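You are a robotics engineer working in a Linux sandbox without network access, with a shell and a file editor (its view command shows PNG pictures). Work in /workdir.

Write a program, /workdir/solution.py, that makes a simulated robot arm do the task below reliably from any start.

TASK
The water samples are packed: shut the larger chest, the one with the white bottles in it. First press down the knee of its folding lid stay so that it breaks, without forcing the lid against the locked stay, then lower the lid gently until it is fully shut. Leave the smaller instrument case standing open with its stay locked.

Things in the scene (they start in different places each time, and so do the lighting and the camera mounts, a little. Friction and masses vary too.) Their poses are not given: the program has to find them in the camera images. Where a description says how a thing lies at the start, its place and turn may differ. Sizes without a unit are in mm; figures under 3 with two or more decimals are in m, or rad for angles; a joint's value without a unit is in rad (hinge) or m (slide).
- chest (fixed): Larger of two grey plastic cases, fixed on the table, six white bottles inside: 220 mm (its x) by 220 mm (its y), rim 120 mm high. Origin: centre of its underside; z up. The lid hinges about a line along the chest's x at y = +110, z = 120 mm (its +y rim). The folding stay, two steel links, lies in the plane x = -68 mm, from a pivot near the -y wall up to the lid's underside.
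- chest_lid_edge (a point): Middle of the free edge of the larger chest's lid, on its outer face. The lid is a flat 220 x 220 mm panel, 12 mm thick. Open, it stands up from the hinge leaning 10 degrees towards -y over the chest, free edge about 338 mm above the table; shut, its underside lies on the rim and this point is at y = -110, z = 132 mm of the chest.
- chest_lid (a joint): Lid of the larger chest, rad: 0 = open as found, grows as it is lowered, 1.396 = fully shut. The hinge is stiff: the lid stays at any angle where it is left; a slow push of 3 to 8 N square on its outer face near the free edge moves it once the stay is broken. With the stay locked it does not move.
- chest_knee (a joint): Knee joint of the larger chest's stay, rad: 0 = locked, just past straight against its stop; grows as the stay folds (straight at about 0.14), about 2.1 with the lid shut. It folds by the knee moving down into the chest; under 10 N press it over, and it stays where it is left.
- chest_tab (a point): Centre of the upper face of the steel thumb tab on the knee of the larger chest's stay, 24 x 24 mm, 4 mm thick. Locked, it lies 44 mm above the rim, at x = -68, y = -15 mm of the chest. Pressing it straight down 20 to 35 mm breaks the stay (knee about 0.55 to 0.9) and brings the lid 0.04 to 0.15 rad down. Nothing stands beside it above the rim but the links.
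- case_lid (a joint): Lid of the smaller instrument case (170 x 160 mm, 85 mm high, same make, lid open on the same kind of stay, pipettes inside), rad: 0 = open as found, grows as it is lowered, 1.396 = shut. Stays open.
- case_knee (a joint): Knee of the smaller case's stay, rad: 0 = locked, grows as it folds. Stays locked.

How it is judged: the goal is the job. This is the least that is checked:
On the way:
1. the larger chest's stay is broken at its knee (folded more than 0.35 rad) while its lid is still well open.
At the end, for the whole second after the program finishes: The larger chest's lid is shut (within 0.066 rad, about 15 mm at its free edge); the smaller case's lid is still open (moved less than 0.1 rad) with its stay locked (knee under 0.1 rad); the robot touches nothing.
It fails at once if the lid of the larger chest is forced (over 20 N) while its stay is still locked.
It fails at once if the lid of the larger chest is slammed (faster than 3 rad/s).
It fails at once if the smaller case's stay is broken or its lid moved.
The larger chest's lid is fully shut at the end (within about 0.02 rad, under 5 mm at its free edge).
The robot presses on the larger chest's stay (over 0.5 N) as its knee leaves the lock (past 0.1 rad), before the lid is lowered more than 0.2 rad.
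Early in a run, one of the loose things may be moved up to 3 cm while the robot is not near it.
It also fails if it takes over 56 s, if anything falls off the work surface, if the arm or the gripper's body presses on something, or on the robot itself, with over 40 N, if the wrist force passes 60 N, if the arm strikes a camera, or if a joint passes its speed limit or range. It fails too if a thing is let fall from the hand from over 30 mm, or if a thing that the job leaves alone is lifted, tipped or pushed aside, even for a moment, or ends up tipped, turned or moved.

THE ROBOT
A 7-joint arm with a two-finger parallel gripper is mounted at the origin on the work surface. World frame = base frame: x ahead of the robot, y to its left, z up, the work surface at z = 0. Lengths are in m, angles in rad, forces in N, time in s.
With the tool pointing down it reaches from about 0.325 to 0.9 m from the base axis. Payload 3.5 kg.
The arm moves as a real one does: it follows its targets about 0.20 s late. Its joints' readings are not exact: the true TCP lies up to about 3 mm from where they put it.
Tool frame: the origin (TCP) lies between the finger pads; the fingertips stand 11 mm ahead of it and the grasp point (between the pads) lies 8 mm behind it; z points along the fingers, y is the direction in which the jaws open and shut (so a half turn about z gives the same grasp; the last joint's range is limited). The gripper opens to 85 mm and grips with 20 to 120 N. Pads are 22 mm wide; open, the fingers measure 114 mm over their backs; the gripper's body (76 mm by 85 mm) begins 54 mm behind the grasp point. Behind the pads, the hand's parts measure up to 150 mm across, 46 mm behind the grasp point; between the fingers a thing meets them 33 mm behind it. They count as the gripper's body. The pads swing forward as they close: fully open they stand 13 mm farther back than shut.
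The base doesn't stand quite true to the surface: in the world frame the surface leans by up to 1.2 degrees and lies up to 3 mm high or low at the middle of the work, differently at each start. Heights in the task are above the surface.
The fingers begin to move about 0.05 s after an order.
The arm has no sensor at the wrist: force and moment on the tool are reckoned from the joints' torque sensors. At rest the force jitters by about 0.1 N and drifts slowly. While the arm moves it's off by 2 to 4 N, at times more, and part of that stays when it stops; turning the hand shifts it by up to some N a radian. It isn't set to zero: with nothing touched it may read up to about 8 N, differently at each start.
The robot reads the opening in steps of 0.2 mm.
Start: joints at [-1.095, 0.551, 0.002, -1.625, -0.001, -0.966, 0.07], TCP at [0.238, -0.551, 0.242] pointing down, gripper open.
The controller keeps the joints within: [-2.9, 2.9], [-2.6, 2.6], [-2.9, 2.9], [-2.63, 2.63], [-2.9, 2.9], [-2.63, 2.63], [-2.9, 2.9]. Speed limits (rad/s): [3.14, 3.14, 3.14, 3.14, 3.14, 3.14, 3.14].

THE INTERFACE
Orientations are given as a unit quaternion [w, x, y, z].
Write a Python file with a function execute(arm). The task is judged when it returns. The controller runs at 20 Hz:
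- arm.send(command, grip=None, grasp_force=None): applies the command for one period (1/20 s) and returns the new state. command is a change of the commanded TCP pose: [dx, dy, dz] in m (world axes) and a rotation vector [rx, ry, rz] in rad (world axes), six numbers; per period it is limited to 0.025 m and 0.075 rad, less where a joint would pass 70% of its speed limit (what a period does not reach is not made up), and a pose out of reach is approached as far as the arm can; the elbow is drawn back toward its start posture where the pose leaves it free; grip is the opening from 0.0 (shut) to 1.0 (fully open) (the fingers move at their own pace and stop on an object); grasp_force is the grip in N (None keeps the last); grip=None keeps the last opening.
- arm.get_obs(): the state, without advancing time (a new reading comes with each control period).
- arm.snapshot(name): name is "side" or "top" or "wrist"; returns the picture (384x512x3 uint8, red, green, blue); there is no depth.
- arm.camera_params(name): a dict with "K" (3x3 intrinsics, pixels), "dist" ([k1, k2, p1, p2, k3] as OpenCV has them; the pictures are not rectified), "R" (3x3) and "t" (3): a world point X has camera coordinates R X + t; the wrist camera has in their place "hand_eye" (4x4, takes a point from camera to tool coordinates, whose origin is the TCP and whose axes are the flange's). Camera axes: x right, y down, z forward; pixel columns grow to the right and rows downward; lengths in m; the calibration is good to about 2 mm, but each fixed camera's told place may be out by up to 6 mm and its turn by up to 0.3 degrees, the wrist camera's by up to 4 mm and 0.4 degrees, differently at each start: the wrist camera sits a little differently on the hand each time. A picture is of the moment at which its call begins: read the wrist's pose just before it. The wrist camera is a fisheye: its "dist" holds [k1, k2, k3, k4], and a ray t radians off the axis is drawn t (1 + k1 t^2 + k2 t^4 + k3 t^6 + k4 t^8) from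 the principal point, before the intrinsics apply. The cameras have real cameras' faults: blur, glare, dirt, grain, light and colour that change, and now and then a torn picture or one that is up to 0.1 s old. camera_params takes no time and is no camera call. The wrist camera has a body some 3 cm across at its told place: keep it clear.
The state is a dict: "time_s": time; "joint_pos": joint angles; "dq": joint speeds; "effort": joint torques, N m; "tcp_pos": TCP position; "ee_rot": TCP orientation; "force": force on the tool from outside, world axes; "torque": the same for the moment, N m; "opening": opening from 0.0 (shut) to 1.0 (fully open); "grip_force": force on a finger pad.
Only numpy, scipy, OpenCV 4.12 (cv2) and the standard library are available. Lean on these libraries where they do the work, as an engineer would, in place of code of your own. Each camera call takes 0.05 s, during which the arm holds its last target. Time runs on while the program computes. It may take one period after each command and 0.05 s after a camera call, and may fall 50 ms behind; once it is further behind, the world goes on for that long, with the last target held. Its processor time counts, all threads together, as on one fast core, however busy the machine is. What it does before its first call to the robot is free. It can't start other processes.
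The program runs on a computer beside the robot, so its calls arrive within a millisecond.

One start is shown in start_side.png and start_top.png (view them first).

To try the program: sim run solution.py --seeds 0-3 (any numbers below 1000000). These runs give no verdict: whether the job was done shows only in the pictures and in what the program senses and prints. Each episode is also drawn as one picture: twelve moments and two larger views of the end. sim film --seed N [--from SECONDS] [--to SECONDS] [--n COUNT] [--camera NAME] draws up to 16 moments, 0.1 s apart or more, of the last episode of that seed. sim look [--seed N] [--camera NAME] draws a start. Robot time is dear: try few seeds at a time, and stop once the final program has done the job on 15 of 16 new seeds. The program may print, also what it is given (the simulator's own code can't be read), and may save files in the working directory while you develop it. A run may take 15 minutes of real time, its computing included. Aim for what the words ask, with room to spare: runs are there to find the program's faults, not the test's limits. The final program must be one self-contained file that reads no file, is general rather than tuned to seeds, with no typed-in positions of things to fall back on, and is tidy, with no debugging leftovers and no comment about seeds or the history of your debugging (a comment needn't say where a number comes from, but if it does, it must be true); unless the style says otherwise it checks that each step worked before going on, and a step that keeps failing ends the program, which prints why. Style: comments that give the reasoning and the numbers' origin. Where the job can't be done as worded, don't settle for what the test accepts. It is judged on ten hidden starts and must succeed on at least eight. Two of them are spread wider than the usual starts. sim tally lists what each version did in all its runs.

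View /workdir/start_side.png

View /workdir/start_top.png

```bash
cd /workdir; ls -la; sim --help; sim run --help; sim look --help; sim film --help; nproc; python3 -V
```

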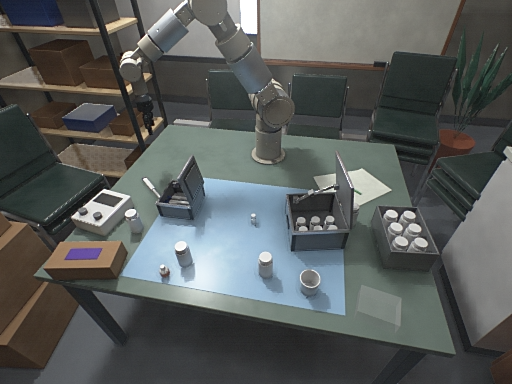

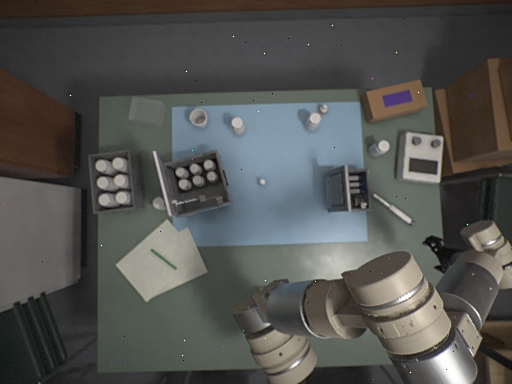

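```text
total 536
drwxr-xr-x  3 agent agent   4096 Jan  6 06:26 .
drwxr-xr-x 23 root  root    4096 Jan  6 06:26 ..
drwxr-xr-x  2 agent agent   4096 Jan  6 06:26 pics
-rw-r--r--  1 agent agent 275540 Jan  1  1970 start_side.png
-rw-r--r--  1 agent agent 254627 Jan  1  1970 start_top.png
usage: sim [-h] {run,look,film,tally} ...

positional arguments:
  {run,look,film,tally}

options:
  -h, --help            show this help message and exit
usage: sim run [-h] [--seeds SEEDS] [--film] program

positional arguments:
  program

options:
  -h, --help     show this help message and exit
  --seeds SEEDS
  --film
usage: sim look [-h] [--seed SEED] [--camera CAMERA]

options:
  -h, --help       show this help message and exit
  --seed SEED
  --camera CAMERA
usage: sim film [-h] [--seed SEED] [--from START] [--to STOP] [--n N]
                [--camera CAMERA]

options:
  -h, --help       show this help message and exit
  --seed SEED
  --from START
  --to STOP
  --n N
  --camera CAMERA
4
Python 3.13.15
```

```bash
cd /workdir; for s in 0 1 2 3; do sim look --seed $s; done; sim look --seed 0 --camera wrist; ls -la pics; sim tally; python3 -c "import cv2,scipy,numpy;print(cv2.__version__,scipy.__version__,numpy.__version__)"; pip list 2>/dev/null
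```

```text
picture: /workdir/pics/look_1.png
picture: /workdir/pics/look_2.png
picture: /workdir/pics/look_3.png
picture: /workdir/pics/look_4.png
picture: /workdir/pics/look_5.png
total 1264
drwxr-xr-x 2 agent agent   4096 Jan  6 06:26 .
drwxr-xr-x 3 agent agent   4096 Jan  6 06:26 ..
-rw-r--r-- 1 agent agent 269356 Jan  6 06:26 look_1.png
-rw-r--r-- 1 agent agent 259092 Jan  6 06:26 look_2.png
-rw-r--r-- 1 agent agent 263334 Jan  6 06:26 look_3.png
-rw-r--r-- 1 agent agent 261455 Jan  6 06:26 look_4.png
-rw-r--r-- 1 agent agent 222033 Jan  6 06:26 look_5.png
no runs yet
4.12.0 1.16.1 2.3.5
```

View /workdir/pics/look_1.png

View /workdir/pics/look_2.png

View /workdir/pics/look_3.png

View /workdir/pics/look_4.png

View /workdir/pics/look_5.png

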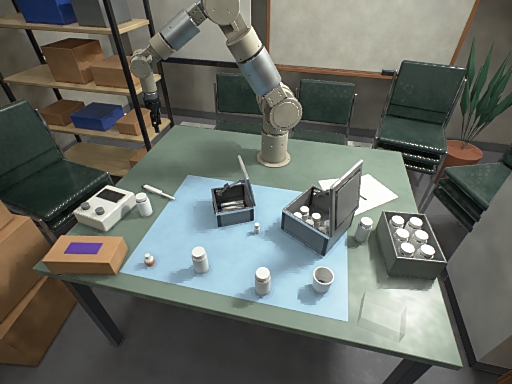

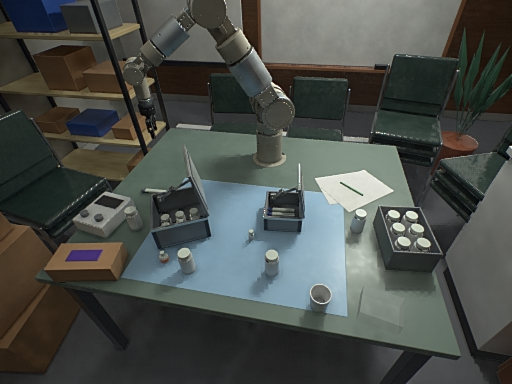

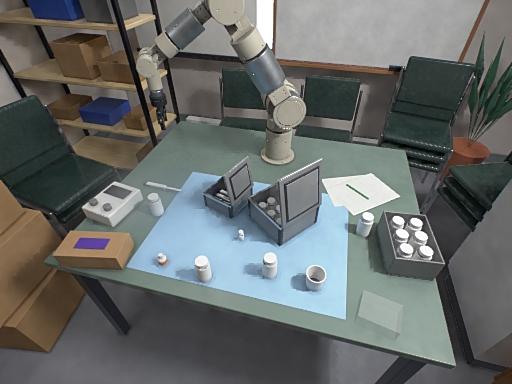

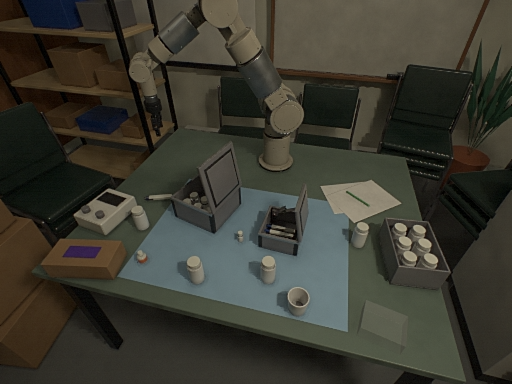

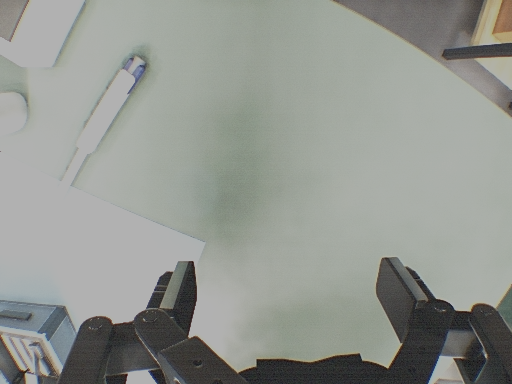

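```bash
cd /workdir; mkdir -p data; cat > cap.py <<'E'
import numpy as np, pickle, time, os
def execute(arm):
    d={'obs':arm.get_obs()}
    for n in ('side','top','wrist'):
        d[n]=[arm.snapshot(n) for _ in range(3)]
        d[n+'_p']=arm.camera_params(n)
    k=len(os.listdir('/workdir/data'))
    pickle.dump(d,open('/workdir/data/c%d_%d.pkl'%(k,os.getpid()),'wb'))
    np.set_printoptions(precision=4,suppress=True)
    print(k,os.getpid(),d['obs'])
    for n in ('side','top','wrist'): print(n,d[n+'_p'])
E
time sim run cap.py --seeds 0-1; ls data
```

```text
seed 0: ran (1.75 s)
  peaks (forces smoothed over 0.04 s; joint_speed as a share of its limit): {'wrist_N': 0.15, 'joint_speed': 0.0}
  printed:
    0 1183 {'time_s': 0.0, 'joint_pos': array([-1.0951,  0.5514,  0.0033, -1.6246,  0.0001, -0.9656,  0.0703]), 'dq': array([-0.0041, -0.0009, -0.003 , -0.0001,  0.0001,  0.0028,  0.0002]), 'effort': array([ -2.2029, -70.4955,  -7.1277,  19.8701,  -1.882 ,   0.1127,
             0.0803]), 'tcp_pos': array([ 0.2391, -0.5504,  0.2421]), 'ee_rot': array([-0.0008,  0.8358, -0.549 ,  0.0005]), 'force': array([ 1.8505,  1.2578, -1.9602]), 'torque': array([ 0.2005, -0.2224,  0.0463]), 'grip_force': 0.0, 'opening': 0.9990632318501171}
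    side {'K': array([[281.7333,   0.    , 262.7373],
           [  0.    , 281.7333, 185.8093],
           [  0.    ,   0.    ,   1.    ]]), 'dist': array([0., 0., 0., 0., 0.]), 'R': array([[-0.2161,  0.976 ,  0.0261],
           [ 0.6145,  0.1567, -0.7732],
           [-0.7587, -0.151 , -0.6336]]), 't': array([ 0.0594, -0.161 ,  1.6641])}
    top {'K': array([[313.048,   0.   , 253.236],
           [  0.   , 312.592, 189.604],
           [  0.   ,   0.   ,   1.   ]]), 'dist': array([-0.0538,  0.0624,  0.0001,  0.0006, -0.0206]), 'R': array([[-0.0074, -0.9999, -0.009 ],
           [-0.9966,  0.0081, -0.0818],
           [ 0.0818,  0.0084, -0.9966]]), 't': array([0.0529, 0.528 , 1.3052])}
    wrist {'K': array([[335.44,   0.  , 255.5 ],
           [  0.  , 335.2 , 191.5 ],
           [  0.  ,   0.  ,   1.  ]]), 'dist': array([-0.012,  0.   ,  0.   ,  0.   ]), 'hand_eye': array([[ 0.0001, -0.948 , -0.3184,  0.082 ],
           [ 1.    , -0.0001,  0.0004, -0.0143],
           [-0.0004, -0.3184,  0.948 , -0.1328],
           [ 0.    ,  0.    ,  0.    ,  1.    ]])}
seed 1: ran (1.75 s)
  peaks (forces smoothed over 0.04 s; joint_speed as a share of its limit): {'wrist_N': 0.19, 'joint_speed': 0.0}
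  printed:
    1 1182 {'time_s': 0.0, 'joint_pos': array([-1.0954,  0.5514,  0.0031, -1.63  ,  0.    , -0.9655,  0.0703]), 'dq': array([-0.0036, -0.    ,  0.0005,  0.0012,  0.0003,  0.0009,  0.0009]), 'effort': array([  1.8377, -69.788 ,  -4.7693,  16.4275,  -0.8595,  -0.4299,
            -0.033 ]), 'tcp_pos': array([ 0.2375, -0.5478,  0.2404]), 'ee_rot': array([-0.002 ,  0.8357, -0.5491, -0.002 ]), 'force': array([-0.4478, -2.8382, -0.5497]), 'torque': array([-0.0259,  0.0107, -0.0619]), 'grip_force': 0.0, 'opening': 0.9990632318501171}
    side {'K': array([[281.7333,   0.    , 262.7373],
           [  0.    , 281.7333, 185.8093],
           [  0.    ,   0.    ,   1.    ]]), 'dist': array([0., 0., 0., 0., 0.]), 'R': array([[-0.1877,  0.9821, -0.0176],
           [ 0.6184,  0.1042, -0.779 ],
           [-0.7632, -0.1571, -0.6268]]), 't': array([ 0.037 , -0.1649,  1.6775])}
    top {'K': array([[313.048,   0.   , 253.236],
           [  0.   , 312.592, 189.604],
           [  0.   ,   0.   ,   1.   ]]), 'dist': array([-0.0538,  0.0624,  0.0001,  0.0006, -0.0206]), 'R': array([[-0.0201, -0.9998, -0.0011],
           [-0.997 ,  0.0202, -0.0754],
           [ 0.0754, -0.0004, -0.9972]]), 't': array([0.0748, 0.5247, 1.3285])}
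    wrist {'K': array([[335.44,   0.  , 255.5 ],
           [  0.  , 335.2 , 191.5 ],
           [  0.  ,   0.  ,   1.  ]]), 'dist': array([-0.012,  0.   ,  0.   ,  0.   ]), 'hand_eye': array([[ 0.0001, -0.948 , -0.3184,  0.082 ],
           [ 1.    , -0.0001,  0.0004, -0.0143],
           [-0.0004, -0.3184,  0.948 , -0.1328],
           [ 0.    ,  0.    ,  0.    ,  1.    ]])}
2 run
c0_1183.pkl
c1_1182.pkl

real	0m12.600s
user	0m0.079s
sys	0m0.018s
```

```bash
cd /workdir; cat > v.py <<'E'
import pickle,cv2,numpy as np,glob
out=[]
for f in sorted(glob.glob('data/c*')):
    d=pickle.load(open(f,'rb'))
    a=cv2.resize(d['top'][0][90:270,130:400],None,fx=3,fy=3,interpolation=cv2.INTER_CUBIC)
    b=cv2.resize(d['side'][0][130:310,130:400],None,fx=3,fy=3,interpolation=cv2.INTER_CUBIC)
    out.append(np.hstack([a,b]))
cv2.imwrite('pics/v.png',np.vstack(out)[...,::-1])
E
python3 v.py; for s in 4 5 6 7 8 9 10 11 12 13 14 15; do sim look --seed $s --camera top; done
```

View /workdir/pics/v.png

```text
picture: /workdir/pics/look_6.png
picture: /workdir/pics/look_7.png
picture: /workdir/pics/look_8.png
picture: /workdir/pics/look_9.png
picture: /workdir/pics/look_10.png
picture: /workdir/pics/look_11.png
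picture: /workdir/pics/look_12.png
picture: /workdir/pics/look_13.png
picture: /workdir/pics/look_14.png
picture: /workdir/pics/look_15.png
picture: /workdir/pics/look_16.png
picture: /workdir/pics/look_17.png
```

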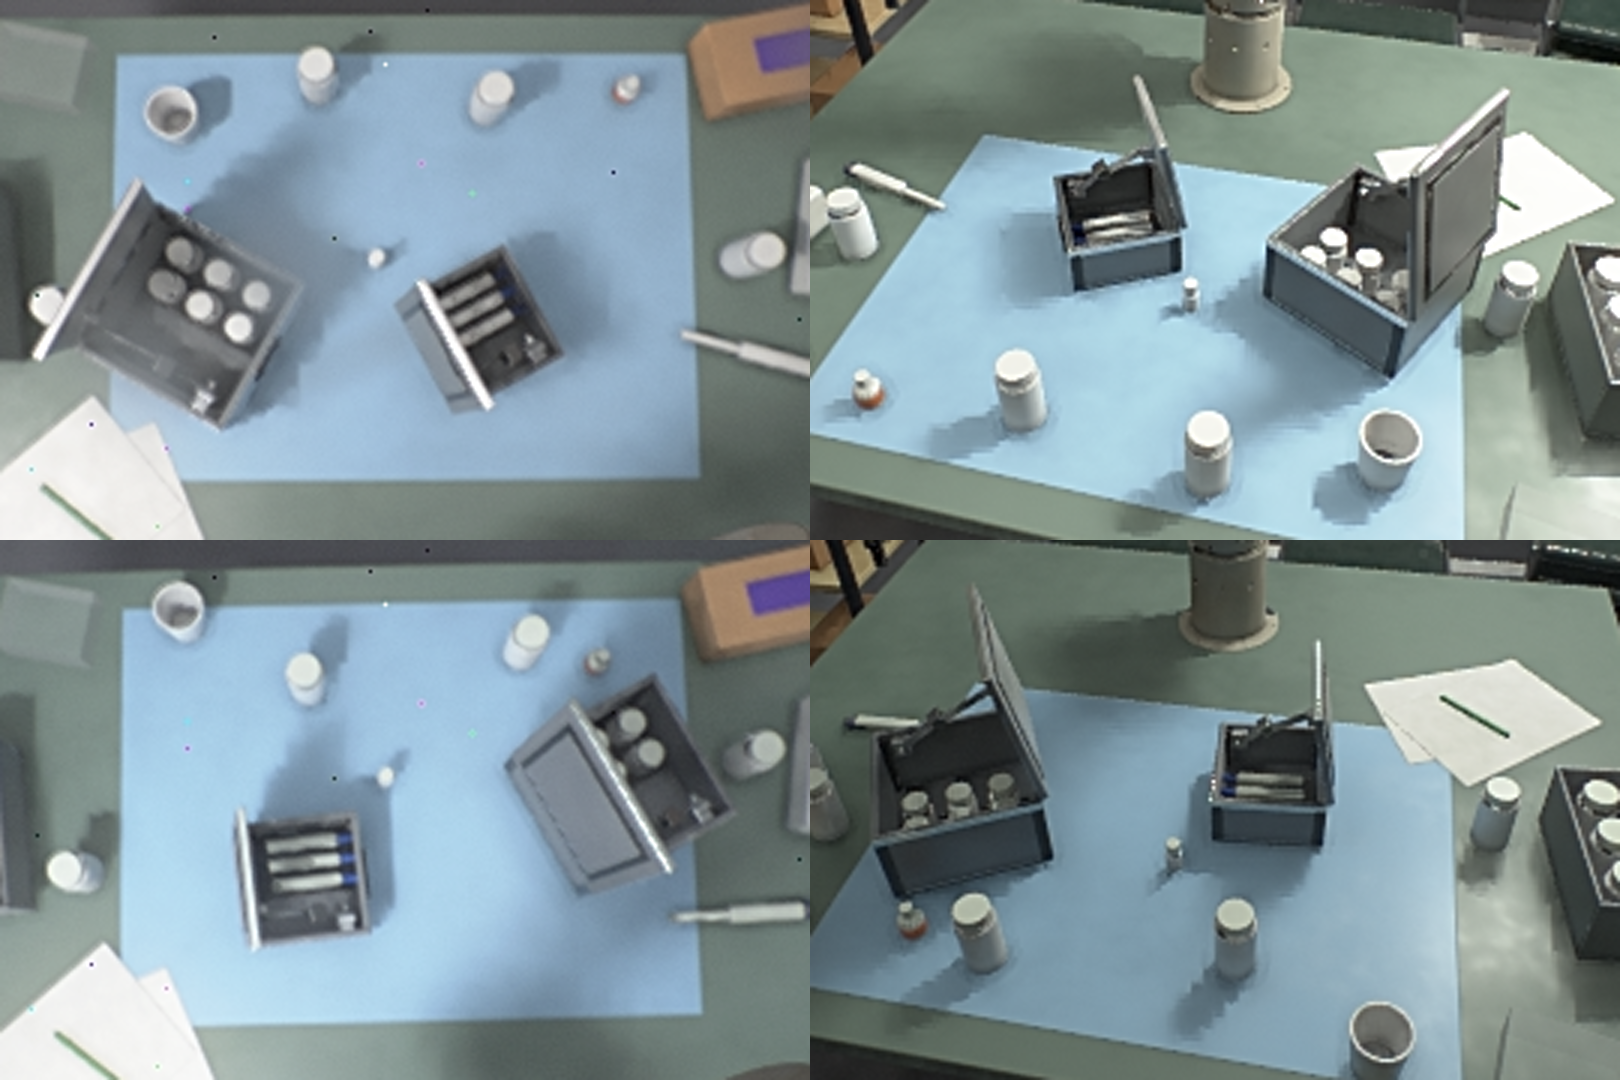

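```bash
cd /workdir; python3 -c "
import cv2,numpy as np
im=[cv2.resize(cv2.imread('pics/look_%d.png'%i)[70:290,100:440],None,fx=1.5,fy=1.5,interpolation=cv2.INTER_CUBIC) for i in range(6,18)]
cv2.imwrite('pics/v.png',np.vstack([np.hstack(im[i:i+3]) for i in range(0,12,3)]))"
```

View /workdir/pics/v.png

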